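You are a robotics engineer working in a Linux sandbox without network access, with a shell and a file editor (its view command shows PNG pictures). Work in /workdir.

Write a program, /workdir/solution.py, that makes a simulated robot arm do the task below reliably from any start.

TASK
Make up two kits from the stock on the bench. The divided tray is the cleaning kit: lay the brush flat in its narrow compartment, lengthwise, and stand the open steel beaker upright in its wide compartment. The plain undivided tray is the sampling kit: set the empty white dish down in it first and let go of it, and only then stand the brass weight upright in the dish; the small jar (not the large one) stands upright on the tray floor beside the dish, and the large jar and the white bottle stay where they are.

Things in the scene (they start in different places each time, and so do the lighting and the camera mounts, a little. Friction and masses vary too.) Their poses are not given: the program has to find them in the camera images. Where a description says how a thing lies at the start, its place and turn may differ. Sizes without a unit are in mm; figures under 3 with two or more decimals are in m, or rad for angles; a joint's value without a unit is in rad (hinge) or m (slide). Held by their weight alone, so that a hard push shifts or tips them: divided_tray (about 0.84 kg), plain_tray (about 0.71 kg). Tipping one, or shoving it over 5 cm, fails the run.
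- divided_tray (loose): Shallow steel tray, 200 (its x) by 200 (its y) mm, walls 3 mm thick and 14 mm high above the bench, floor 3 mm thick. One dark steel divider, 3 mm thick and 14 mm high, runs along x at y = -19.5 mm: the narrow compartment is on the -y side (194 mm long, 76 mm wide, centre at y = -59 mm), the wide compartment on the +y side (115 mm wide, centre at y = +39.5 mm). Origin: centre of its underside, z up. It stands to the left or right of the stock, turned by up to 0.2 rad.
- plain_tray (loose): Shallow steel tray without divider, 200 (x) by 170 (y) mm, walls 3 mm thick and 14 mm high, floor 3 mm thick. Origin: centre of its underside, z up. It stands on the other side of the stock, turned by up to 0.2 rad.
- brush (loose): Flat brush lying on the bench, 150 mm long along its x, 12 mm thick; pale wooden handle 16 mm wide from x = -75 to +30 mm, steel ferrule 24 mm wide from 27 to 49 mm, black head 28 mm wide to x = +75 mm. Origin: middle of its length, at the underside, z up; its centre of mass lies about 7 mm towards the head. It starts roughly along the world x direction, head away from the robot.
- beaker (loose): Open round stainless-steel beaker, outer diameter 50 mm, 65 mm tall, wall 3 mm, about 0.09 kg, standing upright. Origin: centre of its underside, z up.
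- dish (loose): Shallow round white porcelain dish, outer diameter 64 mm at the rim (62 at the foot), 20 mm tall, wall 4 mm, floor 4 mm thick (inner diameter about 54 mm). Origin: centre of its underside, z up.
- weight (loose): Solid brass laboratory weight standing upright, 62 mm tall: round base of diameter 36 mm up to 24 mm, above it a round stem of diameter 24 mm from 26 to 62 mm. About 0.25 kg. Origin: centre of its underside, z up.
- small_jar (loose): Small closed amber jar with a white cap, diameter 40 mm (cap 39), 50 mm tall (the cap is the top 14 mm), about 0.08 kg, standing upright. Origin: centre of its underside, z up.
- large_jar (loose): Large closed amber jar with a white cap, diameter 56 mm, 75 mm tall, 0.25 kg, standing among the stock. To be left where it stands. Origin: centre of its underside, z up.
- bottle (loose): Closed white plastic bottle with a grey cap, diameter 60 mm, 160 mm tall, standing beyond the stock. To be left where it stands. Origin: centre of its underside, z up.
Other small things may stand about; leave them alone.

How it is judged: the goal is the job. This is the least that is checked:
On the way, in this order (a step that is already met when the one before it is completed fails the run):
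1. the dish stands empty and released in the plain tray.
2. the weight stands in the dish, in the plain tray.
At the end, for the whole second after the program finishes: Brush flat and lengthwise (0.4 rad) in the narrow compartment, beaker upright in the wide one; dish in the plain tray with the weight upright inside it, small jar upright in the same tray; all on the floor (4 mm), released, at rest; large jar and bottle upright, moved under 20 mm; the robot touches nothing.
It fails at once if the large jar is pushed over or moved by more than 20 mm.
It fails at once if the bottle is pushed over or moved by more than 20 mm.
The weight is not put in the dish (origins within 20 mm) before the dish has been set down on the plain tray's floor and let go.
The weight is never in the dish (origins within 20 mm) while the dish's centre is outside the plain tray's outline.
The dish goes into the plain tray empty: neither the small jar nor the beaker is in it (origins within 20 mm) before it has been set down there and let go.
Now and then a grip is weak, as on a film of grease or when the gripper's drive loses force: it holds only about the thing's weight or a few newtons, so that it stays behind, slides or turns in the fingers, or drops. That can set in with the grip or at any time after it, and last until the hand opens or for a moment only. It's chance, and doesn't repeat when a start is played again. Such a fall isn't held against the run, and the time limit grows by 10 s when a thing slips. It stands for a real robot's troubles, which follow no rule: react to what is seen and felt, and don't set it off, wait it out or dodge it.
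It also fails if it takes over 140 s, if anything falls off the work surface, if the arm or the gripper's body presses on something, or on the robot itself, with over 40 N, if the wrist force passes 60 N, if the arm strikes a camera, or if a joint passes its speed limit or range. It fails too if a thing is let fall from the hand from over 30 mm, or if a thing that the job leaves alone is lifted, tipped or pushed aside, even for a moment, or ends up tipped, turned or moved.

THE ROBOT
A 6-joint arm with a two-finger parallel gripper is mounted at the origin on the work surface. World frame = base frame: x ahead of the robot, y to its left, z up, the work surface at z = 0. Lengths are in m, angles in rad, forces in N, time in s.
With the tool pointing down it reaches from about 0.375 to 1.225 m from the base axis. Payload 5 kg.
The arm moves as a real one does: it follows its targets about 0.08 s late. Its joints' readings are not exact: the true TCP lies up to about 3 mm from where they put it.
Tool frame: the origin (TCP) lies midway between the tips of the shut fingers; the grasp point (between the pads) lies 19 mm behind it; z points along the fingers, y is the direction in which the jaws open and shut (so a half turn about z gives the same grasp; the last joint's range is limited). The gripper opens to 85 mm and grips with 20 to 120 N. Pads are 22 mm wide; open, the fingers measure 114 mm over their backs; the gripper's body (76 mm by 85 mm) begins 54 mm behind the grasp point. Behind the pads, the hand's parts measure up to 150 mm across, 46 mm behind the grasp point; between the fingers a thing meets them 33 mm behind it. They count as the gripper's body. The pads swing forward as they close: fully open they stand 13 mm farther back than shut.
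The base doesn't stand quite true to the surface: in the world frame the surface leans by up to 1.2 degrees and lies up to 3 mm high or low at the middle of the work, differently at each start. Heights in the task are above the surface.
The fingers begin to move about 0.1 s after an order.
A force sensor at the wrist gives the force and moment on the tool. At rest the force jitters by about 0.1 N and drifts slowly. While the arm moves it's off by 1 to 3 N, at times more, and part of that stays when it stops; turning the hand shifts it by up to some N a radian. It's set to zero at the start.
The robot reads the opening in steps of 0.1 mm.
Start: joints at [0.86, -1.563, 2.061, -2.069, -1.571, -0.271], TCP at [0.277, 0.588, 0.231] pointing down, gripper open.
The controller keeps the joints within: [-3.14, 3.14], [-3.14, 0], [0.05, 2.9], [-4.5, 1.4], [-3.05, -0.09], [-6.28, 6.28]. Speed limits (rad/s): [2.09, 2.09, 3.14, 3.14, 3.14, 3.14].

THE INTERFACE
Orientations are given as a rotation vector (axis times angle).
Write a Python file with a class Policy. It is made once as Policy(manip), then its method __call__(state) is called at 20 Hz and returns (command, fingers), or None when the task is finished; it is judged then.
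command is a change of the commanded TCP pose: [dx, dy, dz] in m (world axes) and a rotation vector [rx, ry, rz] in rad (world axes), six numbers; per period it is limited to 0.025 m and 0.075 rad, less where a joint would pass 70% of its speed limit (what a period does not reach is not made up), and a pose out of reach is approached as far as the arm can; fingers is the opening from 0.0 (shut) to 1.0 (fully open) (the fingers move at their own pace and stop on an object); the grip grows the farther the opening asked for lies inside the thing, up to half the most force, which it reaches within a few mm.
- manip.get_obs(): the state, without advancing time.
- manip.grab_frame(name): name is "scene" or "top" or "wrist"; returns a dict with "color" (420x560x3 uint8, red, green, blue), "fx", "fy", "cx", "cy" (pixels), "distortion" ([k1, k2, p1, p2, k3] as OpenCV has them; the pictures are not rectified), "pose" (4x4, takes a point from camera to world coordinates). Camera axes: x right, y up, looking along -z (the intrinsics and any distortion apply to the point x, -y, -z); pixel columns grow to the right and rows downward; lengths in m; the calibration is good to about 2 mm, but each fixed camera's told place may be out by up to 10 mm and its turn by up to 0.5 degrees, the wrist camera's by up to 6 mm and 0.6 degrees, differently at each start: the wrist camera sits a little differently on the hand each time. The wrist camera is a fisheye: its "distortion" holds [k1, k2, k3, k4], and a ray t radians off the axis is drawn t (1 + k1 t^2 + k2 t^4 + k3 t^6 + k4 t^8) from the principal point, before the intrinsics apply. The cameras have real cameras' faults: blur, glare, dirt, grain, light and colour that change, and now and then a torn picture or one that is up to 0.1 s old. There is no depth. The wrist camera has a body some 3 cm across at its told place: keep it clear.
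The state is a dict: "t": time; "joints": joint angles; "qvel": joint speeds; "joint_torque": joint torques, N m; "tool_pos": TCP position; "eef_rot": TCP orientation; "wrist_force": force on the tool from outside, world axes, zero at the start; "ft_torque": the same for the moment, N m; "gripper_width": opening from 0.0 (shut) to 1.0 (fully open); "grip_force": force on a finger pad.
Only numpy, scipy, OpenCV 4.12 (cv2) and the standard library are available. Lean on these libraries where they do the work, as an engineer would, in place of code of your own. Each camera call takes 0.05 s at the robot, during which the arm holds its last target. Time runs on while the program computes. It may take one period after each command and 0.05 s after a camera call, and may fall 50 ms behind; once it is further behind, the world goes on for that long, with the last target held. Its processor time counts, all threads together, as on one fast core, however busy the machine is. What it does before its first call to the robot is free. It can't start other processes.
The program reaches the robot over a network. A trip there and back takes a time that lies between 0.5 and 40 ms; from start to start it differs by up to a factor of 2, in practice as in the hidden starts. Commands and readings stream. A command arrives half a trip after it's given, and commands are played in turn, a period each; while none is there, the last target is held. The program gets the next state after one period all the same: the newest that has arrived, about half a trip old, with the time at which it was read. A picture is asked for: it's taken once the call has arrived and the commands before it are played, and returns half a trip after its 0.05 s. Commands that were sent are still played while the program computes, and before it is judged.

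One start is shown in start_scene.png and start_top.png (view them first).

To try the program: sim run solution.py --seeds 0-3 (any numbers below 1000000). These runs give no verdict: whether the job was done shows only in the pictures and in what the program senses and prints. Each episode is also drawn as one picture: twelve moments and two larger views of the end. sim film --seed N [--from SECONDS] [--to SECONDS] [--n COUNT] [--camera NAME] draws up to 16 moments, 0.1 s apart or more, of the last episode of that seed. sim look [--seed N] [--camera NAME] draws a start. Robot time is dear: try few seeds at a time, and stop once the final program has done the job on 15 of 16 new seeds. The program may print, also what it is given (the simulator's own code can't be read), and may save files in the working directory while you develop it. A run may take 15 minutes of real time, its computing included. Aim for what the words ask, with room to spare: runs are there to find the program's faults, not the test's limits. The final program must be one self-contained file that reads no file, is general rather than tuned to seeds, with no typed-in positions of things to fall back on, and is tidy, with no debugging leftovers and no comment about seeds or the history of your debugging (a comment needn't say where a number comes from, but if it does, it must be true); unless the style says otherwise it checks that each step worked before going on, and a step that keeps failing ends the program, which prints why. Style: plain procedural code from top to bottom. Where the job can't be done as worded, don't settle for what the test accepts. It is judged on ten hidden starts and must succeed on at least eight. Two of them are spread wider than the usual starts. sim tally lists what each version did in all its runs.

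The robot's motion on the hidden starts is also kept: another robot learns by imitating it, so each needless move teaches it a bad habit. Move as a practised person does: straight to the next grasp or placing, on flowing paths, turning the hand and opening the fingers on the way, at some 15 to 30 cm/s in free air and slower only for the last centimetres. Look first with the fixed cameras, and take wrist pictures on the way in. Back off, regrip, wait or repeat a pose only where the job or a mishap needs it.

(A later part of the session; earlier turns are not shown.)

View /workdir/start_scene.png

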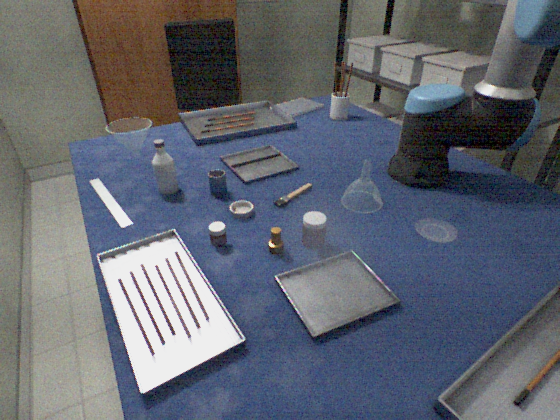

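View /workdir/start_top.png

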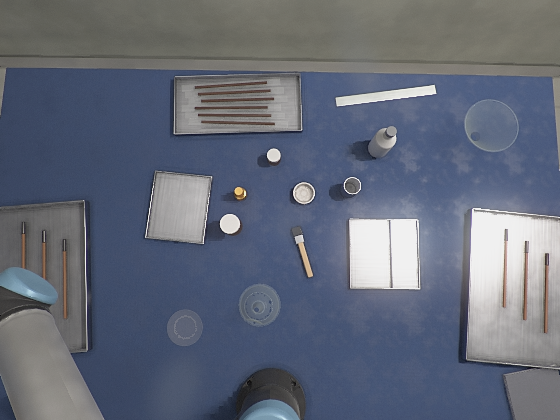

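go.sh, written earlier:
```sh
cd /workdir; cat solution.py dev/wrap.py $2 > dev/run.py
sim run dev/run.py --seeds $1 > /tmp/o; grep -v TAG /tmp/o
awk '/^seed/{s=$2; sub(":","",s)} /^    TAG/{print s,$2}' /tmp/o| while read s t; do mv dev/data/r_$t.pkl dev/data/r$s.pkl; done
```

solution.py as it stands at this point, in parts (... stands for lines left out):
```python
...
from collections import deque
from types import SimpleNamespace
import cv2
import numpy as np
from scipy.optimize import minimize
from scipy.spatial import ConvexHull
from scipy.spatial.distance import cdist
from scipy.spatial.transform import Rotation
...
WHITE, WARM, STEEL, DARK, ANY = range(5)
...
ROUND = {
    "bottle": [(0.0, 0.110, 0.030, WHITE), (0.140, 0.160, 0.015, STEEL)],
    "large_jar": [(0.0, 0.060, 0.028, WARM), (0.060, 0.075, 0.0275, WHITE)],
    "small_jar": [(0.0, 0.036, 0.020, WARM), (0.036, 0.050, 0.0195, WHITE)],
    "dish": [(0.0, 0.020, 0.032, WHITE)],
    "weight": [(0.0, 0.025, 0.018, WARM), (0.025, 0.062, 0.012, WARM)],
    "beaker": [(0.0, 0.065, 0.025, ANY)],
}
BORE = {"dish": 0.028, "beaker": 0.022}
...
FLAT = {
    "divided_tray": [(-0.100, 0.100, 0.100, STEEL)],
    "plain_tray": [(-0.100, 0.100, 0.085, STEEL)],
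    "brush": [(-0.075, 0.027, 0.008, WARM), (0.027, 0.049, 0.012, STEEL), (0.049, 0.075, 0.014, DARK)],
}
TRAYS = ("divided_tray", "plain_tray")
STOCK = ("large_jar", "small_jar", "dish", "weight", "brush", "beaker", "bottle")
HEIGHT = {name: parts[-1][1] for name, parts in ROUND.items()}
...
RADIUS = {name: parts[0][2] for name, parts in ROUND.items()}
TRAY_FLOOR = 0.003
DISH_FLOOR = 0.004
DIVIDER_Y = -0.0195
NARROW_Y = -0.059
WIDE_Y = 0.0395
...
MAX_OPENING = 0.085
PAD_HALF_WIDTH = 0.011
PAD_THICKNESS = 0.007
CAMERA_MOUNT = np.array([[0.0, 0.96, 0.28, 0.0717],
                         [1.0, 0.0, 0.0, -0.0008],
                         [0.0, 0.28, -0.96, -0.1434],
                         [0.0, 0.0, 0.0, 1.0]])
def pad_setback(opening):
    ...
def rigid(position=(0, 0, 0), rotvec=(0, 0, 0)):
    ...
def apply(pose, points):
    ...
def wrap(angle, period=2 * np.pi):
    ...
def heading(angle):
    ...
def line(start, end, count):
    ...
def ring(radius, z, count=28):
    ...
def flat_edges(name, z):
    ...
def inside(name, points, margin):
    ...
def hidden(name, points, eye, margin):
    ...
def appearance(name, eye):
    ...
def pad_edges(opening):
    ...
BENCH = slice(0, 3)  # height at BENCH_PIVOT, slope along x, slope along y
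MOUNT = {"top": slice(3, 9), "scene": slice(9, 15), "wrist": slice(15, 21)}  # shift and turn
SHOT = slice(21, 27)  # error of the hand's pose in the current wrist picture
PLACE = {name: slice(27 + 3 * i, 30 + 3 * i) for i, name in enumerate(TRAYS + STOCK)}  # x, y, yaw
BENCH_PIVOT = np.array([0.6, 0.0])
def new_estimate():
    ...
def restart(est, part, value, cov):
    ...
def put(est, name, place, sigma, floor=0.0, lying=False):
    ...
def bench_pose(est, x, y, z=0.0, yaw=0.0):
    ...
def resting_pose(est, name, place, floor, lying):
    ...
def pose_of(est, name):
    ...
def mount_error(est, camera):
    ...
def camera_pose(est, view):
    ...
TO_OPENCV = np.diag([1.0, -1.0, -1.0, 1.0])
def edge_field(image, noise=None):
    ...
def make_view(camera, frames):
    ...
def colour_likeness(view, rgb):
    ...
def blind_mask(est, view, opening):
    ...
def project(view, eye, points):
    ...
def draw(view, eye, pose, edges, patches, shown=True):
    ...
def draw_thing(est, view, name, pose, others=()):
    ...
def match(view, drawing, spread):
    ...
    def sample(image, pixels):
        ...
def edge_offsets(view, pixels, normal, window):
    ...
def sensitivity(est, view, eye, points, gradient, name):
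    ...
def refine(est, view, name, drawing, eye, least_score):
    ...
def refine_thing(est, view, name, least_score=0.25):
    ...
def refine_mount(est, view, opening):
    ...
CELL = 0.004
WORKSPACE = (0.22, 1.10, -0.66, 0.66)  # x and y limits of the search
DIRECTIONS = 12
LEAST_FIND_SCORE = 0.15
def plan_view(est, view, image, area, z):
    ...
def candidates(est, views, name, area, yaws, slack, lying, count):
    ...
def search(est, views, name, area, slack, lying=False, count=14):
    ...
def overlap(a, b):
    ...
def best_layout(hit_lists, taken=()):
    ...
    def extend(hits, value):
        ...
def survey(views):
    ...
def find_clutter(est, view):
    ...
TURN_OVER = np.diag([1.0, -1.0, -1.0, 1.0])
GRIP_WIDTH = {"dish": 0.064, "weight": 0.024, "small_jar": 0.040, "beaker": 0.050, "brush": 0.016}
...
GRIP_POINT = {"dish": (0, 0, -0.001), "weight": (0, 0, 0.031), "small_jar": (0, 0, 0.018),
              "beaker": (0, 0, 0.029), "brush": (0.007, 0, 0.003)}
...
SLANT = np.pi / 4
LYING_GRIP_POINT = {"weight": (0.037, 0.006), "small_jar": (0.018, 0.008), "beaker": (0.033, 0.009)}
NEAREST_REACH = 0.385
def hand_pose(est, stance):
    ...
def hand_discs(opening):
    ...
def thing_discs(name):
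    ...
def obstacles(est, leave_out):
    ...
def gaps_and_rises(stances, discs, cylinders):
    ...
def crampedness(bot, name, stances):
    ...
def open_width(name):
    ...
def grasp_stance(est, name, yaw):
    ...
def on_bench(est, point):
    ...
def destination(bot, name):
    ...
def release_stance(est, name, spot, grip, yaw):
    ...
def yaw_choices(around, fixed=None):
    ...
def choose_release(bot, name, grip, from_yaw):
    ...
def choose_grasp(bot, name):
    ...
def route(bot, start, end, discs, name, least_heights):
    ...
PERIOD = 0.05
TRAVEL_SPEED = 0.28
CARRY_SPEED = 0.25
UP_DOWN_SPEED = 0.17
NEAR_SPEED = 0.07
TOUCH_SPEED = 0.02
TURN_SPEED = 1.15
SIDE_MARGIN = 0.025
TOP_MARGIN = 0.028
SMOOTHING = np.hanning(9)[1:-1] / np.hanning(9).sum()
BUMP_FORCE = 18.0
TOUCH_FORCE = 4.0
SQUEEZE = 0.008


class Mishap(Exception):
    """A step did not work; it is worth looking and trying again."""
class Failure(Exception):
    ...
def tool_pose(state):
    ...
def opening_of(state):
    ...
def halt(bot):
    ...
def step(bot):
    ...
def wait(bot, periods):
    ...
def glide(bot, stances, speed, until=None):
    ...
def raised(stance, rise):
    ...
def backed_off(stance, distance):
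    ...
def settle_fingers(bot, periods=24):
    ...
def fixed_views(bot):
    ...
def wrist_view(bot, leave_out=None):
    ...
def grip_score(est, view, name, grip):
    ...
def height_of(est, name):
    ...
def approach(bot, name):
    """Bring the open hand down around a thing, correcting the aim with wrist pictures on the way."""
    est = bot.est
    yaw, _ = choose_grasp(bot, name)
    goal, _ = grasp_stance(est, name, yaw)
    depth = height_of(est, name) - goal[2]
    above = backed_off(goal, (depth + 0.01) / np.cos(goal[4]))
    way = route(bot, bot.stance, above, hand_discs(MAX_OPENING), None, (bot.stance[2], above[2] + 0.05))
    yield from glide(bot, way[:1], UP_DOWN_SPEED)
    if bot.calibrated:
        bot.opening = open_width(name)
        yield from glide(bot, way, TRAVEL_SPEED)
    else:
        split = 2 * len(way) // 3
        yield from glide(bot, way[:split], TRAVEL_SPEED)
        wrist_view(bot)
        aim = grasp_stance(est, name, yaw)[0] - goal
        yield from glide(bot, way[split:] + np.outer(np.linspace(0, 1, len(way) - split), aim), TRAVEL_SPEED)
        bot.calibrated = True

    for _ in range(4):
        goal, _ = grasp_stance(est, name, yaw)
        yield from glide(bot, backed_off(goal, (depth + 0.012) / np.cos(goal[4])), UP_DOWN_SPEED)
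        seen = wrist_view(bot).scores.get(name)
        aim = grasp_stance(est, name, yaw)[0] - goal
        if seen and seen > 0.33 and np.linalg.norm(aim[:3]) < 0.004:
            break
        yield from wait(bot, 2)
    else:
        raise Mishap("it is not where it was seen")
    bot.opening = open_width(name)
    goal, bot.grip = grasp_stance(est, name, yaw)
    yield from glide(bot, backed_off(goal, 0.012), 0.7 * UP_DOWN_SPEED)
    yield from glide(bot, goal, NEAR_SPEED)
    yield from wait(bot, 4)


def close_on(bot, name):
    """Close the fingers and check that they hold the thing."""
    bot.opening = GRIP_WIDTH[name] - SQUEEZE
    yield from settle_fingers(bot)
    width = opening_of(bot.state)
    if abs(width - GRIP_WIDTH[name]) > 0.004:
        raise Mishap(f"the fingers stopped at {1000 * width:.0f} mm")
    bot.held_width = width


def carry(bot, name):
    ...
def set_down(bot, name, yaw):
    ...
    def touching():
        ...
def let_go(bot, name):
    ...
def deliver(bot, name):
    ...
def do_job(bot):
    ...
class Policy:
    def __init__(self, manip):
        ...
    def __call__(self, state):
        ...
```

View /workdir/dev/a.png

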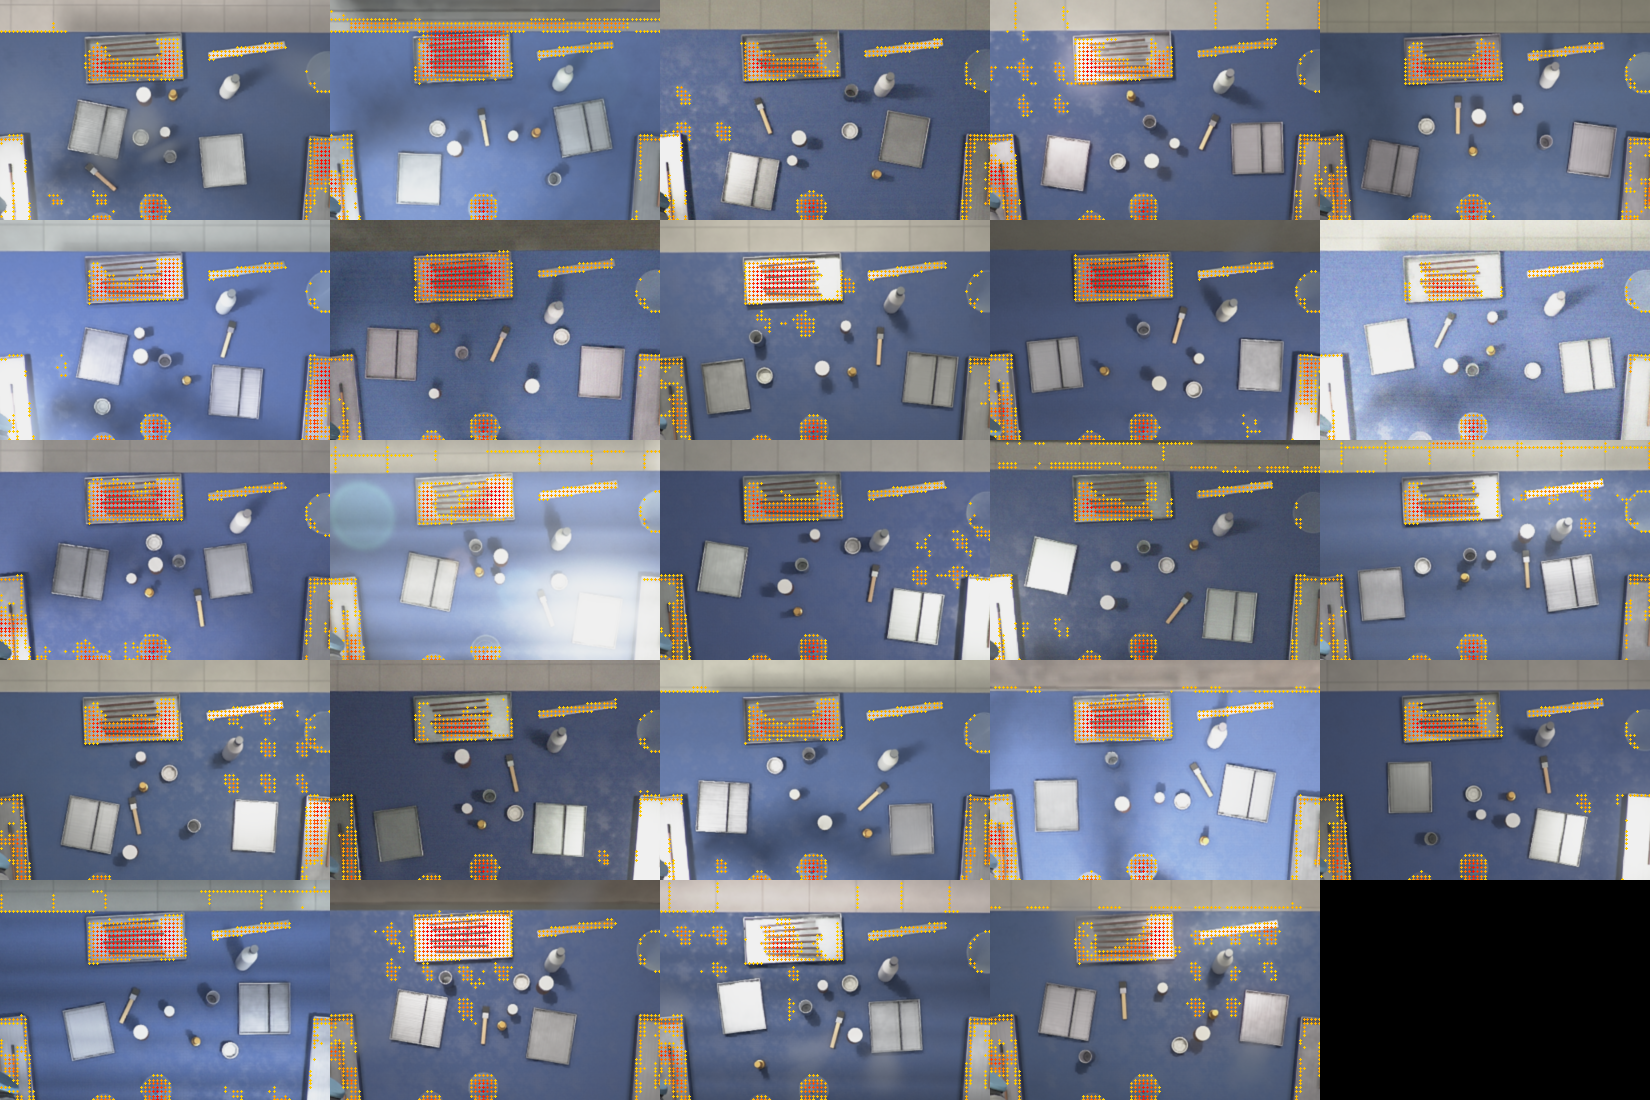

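```bash
cd /workdir; time bash dev/go.sh 0-1
```

```text
seed 0: ran (7.39 s, 0.62 s of it while the program computed)
  peaks (forces smoothed over 0.04 s; joint_speed as a share of its limit): {'wrist_N': 21.19, 'joint_speed': 0.25}
  printed:
    dish the hand met something
seed 1: ran (7.24 s, 0.59 s of it while the program computed)
  peaks (forces smoothed over 0.04 s; joint_speed as a share of its limit): {'wrist_N': 19.86, 'joint_speed': 0.22}
  printed:
    dish the hand met something
seed 0 drawn, picture: /workdir/pics/film_30_0.png
seed 1 drawn, picture: /workdir/pics/film_30_1.png
2 run

real	0m16.480s
user	0m0.050s
sys	0m0.020s
```

```bash
cd /workdir/dev; cat > lg.py <<'E'
import pickle,numpy as np,sys
np.set_printoptions(precision=1,suppress=True,linewidth=200)
d=pickle.load(open(f'data/r{sys.argv[1]}.pkl','rb'));a,b=map(float,sys.argv[2:4])
ev=list(d['ev'])
for st,r,c,stance,sent in d['log']:
    e=[x[1:] for x in ev if x[0]==st['t']]
    if a<=st['t']<=b: print(f"{st['t']:.2f}",st['tool_pos']*1000,'sent',sent*1000,'F',st['wrist_force'],'T',st['ft_torque']*100,f"w {st['gripper_width']*85:.1f}/{r[1]*85 if r else 0:.0f} g {st['grip_force']:.1f} cpu {c*1000:.0f}",*e)
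E
python3 lg.py 0 3.2 5.3
```

View /workdir/pics/film_30_0.png

```text
3.22 [513.3 146.6  97.8] sent [529.7 114.9  88. ] F [-0.5 -1.1  0.7] T [-2.8  1.4  0.4] w 85.0/85 g 0.0 cpu 1
3.27 [519.6 134.6  94.2] sent [535.  104.8  83.7] F [ 0.4 -0.2  0.8] T [-4.4  0.4 -0. ] w 85.0/85 g 0.0 cpu 0
3.32 [525.7 122.9  90.5] sent [538.9  97.4  78.4] F [ 1.2 -2.3  0. ] T [-11.2  -2.9   0.7] w 85.0/85 g 0.0 cpu 0
3.37 [531.4 112.   86.5] sent [541.3  92.9  72.1] F [ 0.4 -2.3  0.4] T [-21.   -7.4   1.2] w 85.0/85 g 0.0 cpu 0
3.42 [536.2 103.   81.9] sent [542.3  91.1  64.8] F [-0.2 -2.   1.2] T [-28.  -11.9   0.4] w 85.0/85 g 0.0 cpu 0
3.47 [539.7  96.6  76.3] sent [542.6  90.8  57. ] F [ 0.7 -1.7  0.6] T [-28.7 -11.1  -0.7] w 85.0/85 g 0.0 cpu 0
3.52 [541.7  92.8  69.7] sent [542.6  90.9  49.1] F [ 1.1 -0.9 -0.2] T [-23.   -8.8  -0.3] w 85.0/85 g 0.0 cpu 31
3.62 [542.2  90.8  57.5] sent [542.8  91.   41.5] F [-0.9 -0.3  0.2] T [-4.5  8.1  0.6] w 85.0/85 g 0.0 cpu 0
3.67 [542.8  90.7  53.1] sent [543.   91.1  34.6] F [-0.4 -0.2  1.4] T [-4.  -2.7  0.6] w 85.0/85 g 0.0 cpu 0
3.73 [543.   90.8  46.6] sent [543.5  91.2  28.3] F [-0.9 -0.1  0.4] T [-3.4  0.2 -0.3] w 85.0/85 g 0.0 cpu 1
3.77 [543.   91.   39.4] sent [544.1  91.3  22.7] F [ 0.1 -0.4  0.2] T [-3.3  2.5 -0.3] w 85.0/85 g 0.0 cpu 0
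3.83 [543.3  91.1  32.7] sent [544.7  91.4  17.8] F [ 0.5 -0.2 -0.3] T [-3.4  3.3  0.2] w 85.0/85 g 0.0 cpu 1
3.88 [543.7  91.2  26.6] sent [545.1  91.5  13.4] F [ 0.5  0.3 -0.2] T [-3.1  2.8 -0.1] w 85.0/85 g 0.0 cpu 1
3.92 [544.2  91.3  21.2] sent [545.4  91.6   9.5] F [-0.4  0.3 -0.8] T [-2.9  2.8  1.1] w 85.0/85 g 0.0 cpu 0
3.98 [544.7  91.5  16.4] sent [545.6  91.6   6.3] F [-0.1 -0.1 -0.4] T [-4.5  0.6 -0.4] w 85.0/85 g 0.0 cpu 0
4.03 [545.1  91.5  12.2] sent [545.6  91.7   3.7] F [-0.2  0.6 -0.3] T [-4.5 -0.3 -0.5] w 85.0/85 g 0.0 cpu 0
4.08 [545.3  91.6   8.5] sent [545.6  91.7   1.8] F [ 0.3 -0.2  0.1] T [-3.3 -0.4  0.5] w 85.0/85 g 0.0 cpu 1
4.12 [545.5  91.6   5.6] sent [545.6  91.7   0.7] F [ 0.1 -0.6 -0.5] T [-4.4 -0.2 -0.2] w 85.0/85 g 0.0 cpu 0
4.17 [545.5  91.7   3.2] sent [545.6  91.7   0.2] F [-0.1 -0.3 -0.3] T [-3.8  0.2 -0.4] w 85.0/56 g 0.0 cpu 0 ('close_on', 'dish')
4.22 [545.5  91.7   1.5] sent [545.6  91.7   0.1] F [ 0.2 -0.4 -0.3] T [-3.8  0.4 -0.7] w 85.0/56 g 0.0 cpu 0
4.28 [545.5  91.7   0.6] sent [545.6  91.7   0.1] F [ 0.2 -0.  -0. ] T [-4.1  1.8 -0.8] w 85.0/56 g 0.0 cpu 0
4.33 [545.5  91.7   0.2] sent [545.6  91.7   0.1] F [-0.1 -0.  -0.5] T [-3.5  0.6 -0.3] w 80.5/56 g 0.0 cpu 1
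4.38 [545.6  91.7   0.1] sent [545.6  91.7   0.1] F [ 0.1  0.1 -0.1] T [-3.3  2.  -0.2] w 74.0/56 g 0.0 cpu 1
4.42 [545.6  91.7   0. ] sent [545.6  91.7   0.1] F [-0.   0.1 -0. ] T [-3.7  1.  -0.5] w 67.1/56 g 0.0 cpu 0
4.47 [545.8  91.7   0.2] sent [545.6  91.7   0.1] F [-9.1  0.4 40.7] T [ 27.2 263.6   4.1] w 61.0/56 g 55.8 cpu 0
4.53 [546.4  91.7   0.7] sent [545.6  91.7   0.1] F [-2.5  0.5 15.3] T [20.4 81.1  2.1] w 60.8/56 g 61.4 cpu 0
4.58 [546.4  91.6   0.7] sent [545.6  91.7   0.1] F [-2.2  0.3 14.4] T [20.8 72.6  1.4] w 60.8/56 g 61.4 cpu 0
4.62 [546.4  91.6   0.7] sent [545.6  91.7   0.1] F [-2.3  0.1 14.4] T [19.6 72.5  1.6] w 60.8/56 g 61.4 cpu 0
4.67 [546.4  91.6   0.7] sent [545.6  91.7   0.1] F [-2.1  0.4 14.2] T [20.  70.5  2.4] w 60.8/56 g 61.4 cpu 0
4.72 [546.4  91.6   0.7] sent [545.6  91.7   0.1] F [-1.9  0.3 14.3] T [20.1 71.9  1.6] w 60.8/56 g 61.4 cpu 0
4.78 [546.4  91.6   0.7] sent [545.6  91.7   0.1] F [-2.2  0.1 14.4] T [20.6 71.6  2.2] w 60.8/56 g 61.4 cpu 1
4.83 [546.4  91.6   0.7] sent [545.6  91.7   0.1] F [-2.3  0.3 14.3] T [19.5 72.2  1.8] w 60.8/56 g 61.4 cpu 1
4.88 [546.3  91.6   0.6] sent [545.6  91.7   0.1] F [ 0.8 -0.9  7.4] T [-19.2 -17.9   1.1] w 60.2/56 g 73.2 cpu 0
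4.92 [546.   91.7   0.4] sent [545.6  91.7   0.1] F [-0.2  0.  -0.8] T [-3.5  5.2 -0.2] w 61.3/56 g 22.1 cpu 1
4.97 [545.7  91.7   0.2] sent [545.6  91.7   0.1] F [ 0.2 -0.1 -0.1] T [-3.6 -2.9 -0.1] w 61.7/56 g 7.1 cpu 1
5.03 [545.7  91.7   0.2] sent [545.6  91.7   0.1] F [0.1 0.1 0.3] T [-4.5 -5.5  0.2] w 61.7/56 g 6.5 cpu 0
5.08 [545.7  91.7   0.2] sent [545.6  91.7   0.1] F [ 0.2 -0.1  0.4] T [-6.1 -3.3 -0.4] w 61.7/56 g 6.4 cpu 0
5.12 [545.7  91.7   0.1] sent [545.6  91.7   0.1] F [-0.2 -0.   0.6] T [-5.1 -3.  -0.3] w 61.7/56 g 6.4 cpu 0
5.17 [545.7  91.7   0.1] sent [545.6  91.7   0.1] F [-0.  -0.1  0.6] T [-4.5 -2.9 -1.5] w 61.7/56 g 6.4 cpu 1
5.22 [545.7  91.7   0.1] sent [545.6  91.7   0.1] F [0.1 0.1 0.4] T [-5.4 -3.5  0.2] w 61.7/56 g 6.4 cpu 0
5.28 [545.7  91.7   0.1] sent [545.6  91.7   0.1] F [ 0.  -0.1  0.6] T [-5.6 -2.8 -0. ] w 61.7/56 g 6.3 cpu 0
```

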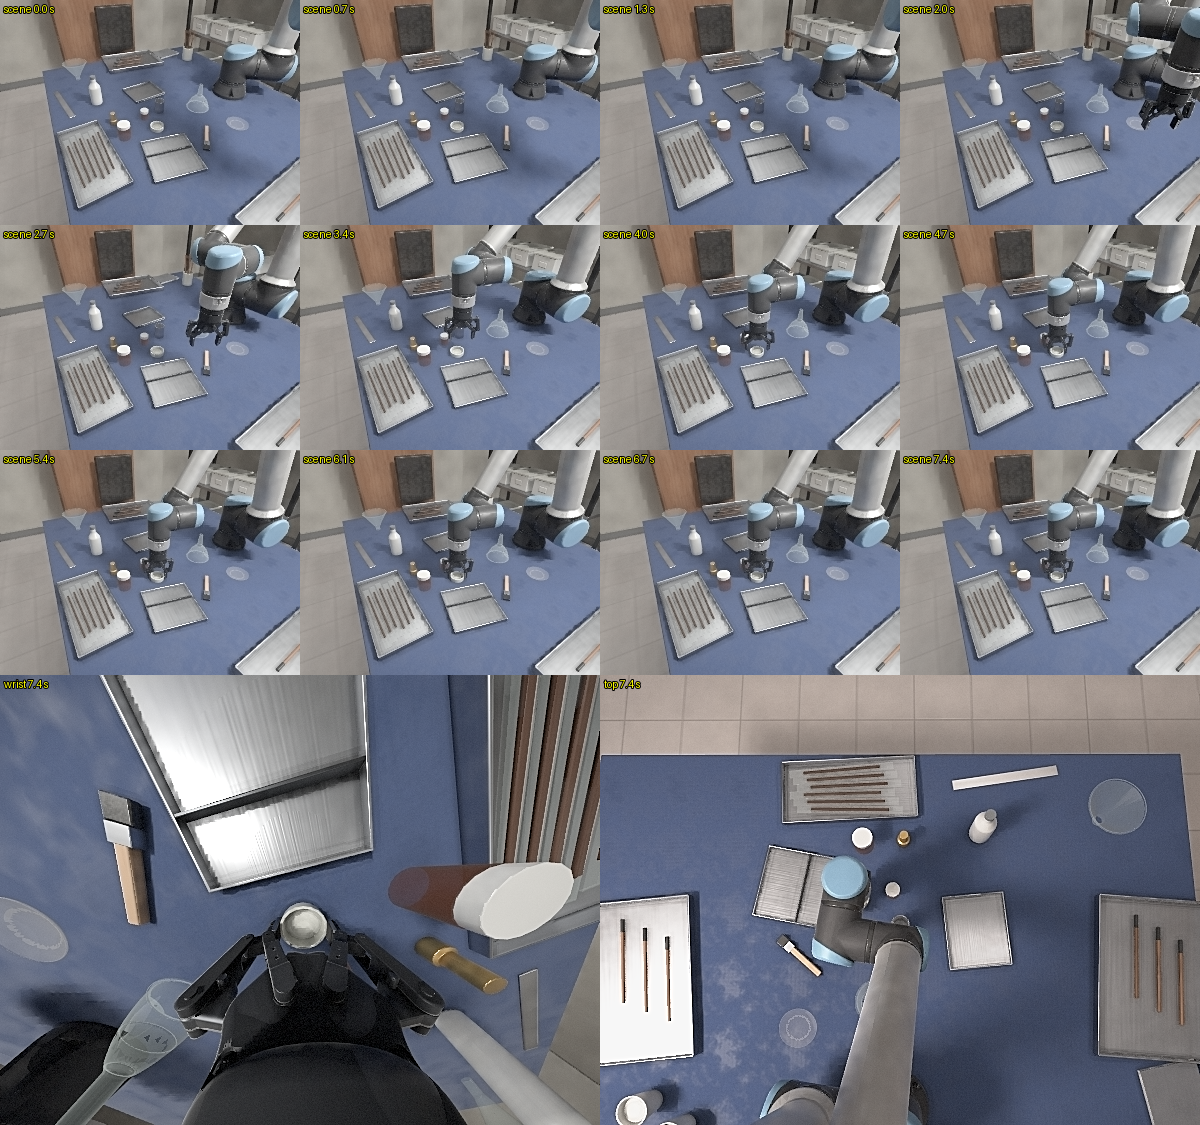

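```bash
cd /workdir; python3 dev/lg.py 2>/dev/null; (cd dev; python3 lg.py 1 4.1 4.8); python3 - <<'E'
s=open('solution.py').read()
s=s.replace('''    yield from glide(bot, goal, NEAR_SPEED)
    yield from wait(bot, 4)
''','''    yield from glide(bot, goal, NEAR_SPEED)
    yield from wait(bot, 3)
''')
s=s.replace('''    bot.opening = GRIP_WIDTH[name] - SQUEEZE
    yield from settle_fingers(bot)
    width = opening_of(bot.state)
    if abs(width - GRIP_WIDTH[name]) > 0.004:''','''    bot.opening = GRIP_WIDTH[name] + 0.002
    yield from wait(bot, 3)
    # The pads swing forward as they squeeze; the hand gives way by as much.
    bot.stance = backed_off(bot.stance, pad_setback(GRIP_WIDTH[name]) - pad_setback(GRIP_WIDTH[name] - 0.004))
    for bot.opening in np.linspace(bot.opening, GRIP_WIDTH[name] - SQUEEZE, 6)[1:]:
        yield from step(bot)
    yield from wait(bot, 3)
    width = opening_of(bot.state)
    if abs(width - GRIP_WIDTH[name]) > 0.005:''').replace("BUMP_FORCE = 18.0","BUMP_FORCE = 25.0")
open('solution.py','w').write(s)
E
bash dev/go.sh 0-1
```

```text
4.13 [578.8 217.4  -3. ] sent [578.9 217.4  -3.4] F [ 0.1  0.1 -0.5] T [ 0.4 -2.6  1.3] w 85.0/56 g 0.0 cpu 0
4.18 [578.8 217.4  -3.3] sent [578.9 217.4  -3.4] F [ 0.  -0.  -0.1] T [-0.9 -0.6 -1.7] w 79.5/56 g 0.0 cpu 0
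4.23 [578.9 217.4  -3.4] sent [578.9 217.4  -3.4] F [ 0.1 -0.2  0.1] T [-1.3 -2.1 -0.1] w 72.8/56 g 0.0 cpu 0
4.28 [578.9 217.4  -3.4] sent [578.9 217.4  -3.4] F [ 0.1  0.2 -0.3] T [-1. -4. -1.] w 65.9/56 g 0.0 cpu 0
4.33 [579.4 217.5  -2.9] sent [578.9 217.4  -3.4] F [-2.6  0.4 21.3] T [  8.7 113.4   0.3] w 61.3/56 g 60.6 cpu 0
4.38 [579.6 217.5  -2.7] sent [578.9 217.4  -3.4] F [-2.2  0.1 13.9] T [ 5.5 75.9  0.5] w 61.2/56 g 61.7 cpu 0
4.43 [579.6 217.5  -2.7] sent [578.9 217.4  -3.4] F [-2.2  0.1 13.8] T [ 6.  74.4  0.8] w 61.2/56 g 61.7 cpu 0
4.48 [579.6 217.5  -2.7] sent [578.9 217.4  -3.4] F [-2.3  0.1 13.7] T [ 6.4 74.2  0.6] w 61.2/56 g 61.7 cpu 1
4.53 [579.6 217.5  -2.7] sent [578.9 217.4  -3.4] F [-2.3  0.3 13.6] T [ 7.5 73.8  0. ] w 61.2/56 g 61.7 cpu 0
4.58 [579.6 217.5  -2.7] sent [578.9 217.4  -3.4] F [-2.2  0.2 13.8] T [ 7.7 72.6  0.4] w 61.2/56 g 61.7 cpu 0
4.63 [579.6 217.5  -2.7] sent [578.9 217.4  -3.4] F [-2.1  0.3 13.5] T [ 7.7 72.6 -0.5] w 61.2/56 g 61.7 cpu 1
4.68 [579.6 217.5  -2.7] sent [578.9 217.4  -3.4] F [-2.1  0.5 13.6] T [ 7.6 73.7 -0.3] w 61.2/56 g 61.7 cpu 0
4.73 [579.6 217.5  -2.7] sent [578.9 217.4  -3.4] F [-2.2  0.  13.6] T [ 6.1 72.5 -0.7] w 61.2/56 g 61.7 cpu 0
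4.78 [579.6 217.5  -2.7] sent [578.9 217.4  -3.4] F [-2.1  0.3 13.4] T [ 7.8 72.2  0.4] w 61.2/56 g 61.7 cpu 0
seed 0: ran (10.03 s, 0.47 s of it while the program computed)
  peaks (forces smoothed over 0.04 s; joint_speed as a share of its limit): {'wrist_N': 19.74, 'joint_speed': 0.25}
  printed:
    4.5 dish w=60.6 F=65 fz=-0.9
    dish the hand met something
seed 1: stopped at 6.37 s: the force at the wrist passed 60 N (6.37 s, 0.47 s of it while the program computed)
  peaks (forces smoothed over 0.04 s; joint_speed as a share of its limit): {'wrist_N': 61.22, 'joint_speed': 0.41}
  printed:
    4.4 dish w=61.0 F=65 fz=0.1
    dish the hand met something
    Traceback (most recent call last):
      File "/workdir/dev/run.py", line 1078, in do_job
        yield from deliver(bot, name)
      File "/workdir/dev/run.py", line 1114, in g
        r=yield from f(bot,*a,**k)
          ^^^^^^^^^^^^^^^^^^^^^^^^
      File "/workdir/dev/run.py", line 1062, in deliver
        yield from set_down(bot, name, yaw)
      File "/workdir/dev/run.py", line 1114, in g
        r=yield from f(bot,*a,**k)
          ^^^^^^^^^^^^^^^^^^^^^^^^
      File "/workdir/dev/run.py", line 1042, in set_down
        touched = yield from glide(bot, raised(goal, -0.012), TOUCH_SPEED, touching)
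                  ^^^^^^^^^^^^^^^^^^^^^^^^^^^^^^^^^^^^^^^^^^^^^^^^^^^^^^^^^^^^^^^^^^
      File "/workdir/dev/run.py", line 876, in glide
        yield from step(bot)
      File "/workdir/dev/run.py", line 858, in step
        raise Mishap("the hand met something")
    program.Mishap: the hand met something
    
    During handling of the above exception, another exception occurred:
    
    Traceback (most recent call last):
      File "/workdir/dev/run.py", line 1134, in __call__
        try: r=_P.__call__(s,st)
               ~~~~~~~~~~~^^^^^^
      File "/workdir/dev/run.py", line 1099, in __call__
        return next(self.job, None)
      File "/workdir/dev/run.py", line 1081, in do_job
        yield from wait(bot, 30)
      File "/workdir/dev/run.py", line 863, in wait
        yield from step(bot)
      File "/workdir/dev/run.py", line 858, in step
        raise Mishap("the hand met something")
    program.Mishap: the hand met something
seed 0 drawn, picture: /workdir/pics/film_32_0.png
seed 1 drawn, picture: /workdir/pics/film_32_1.png
2 run
```

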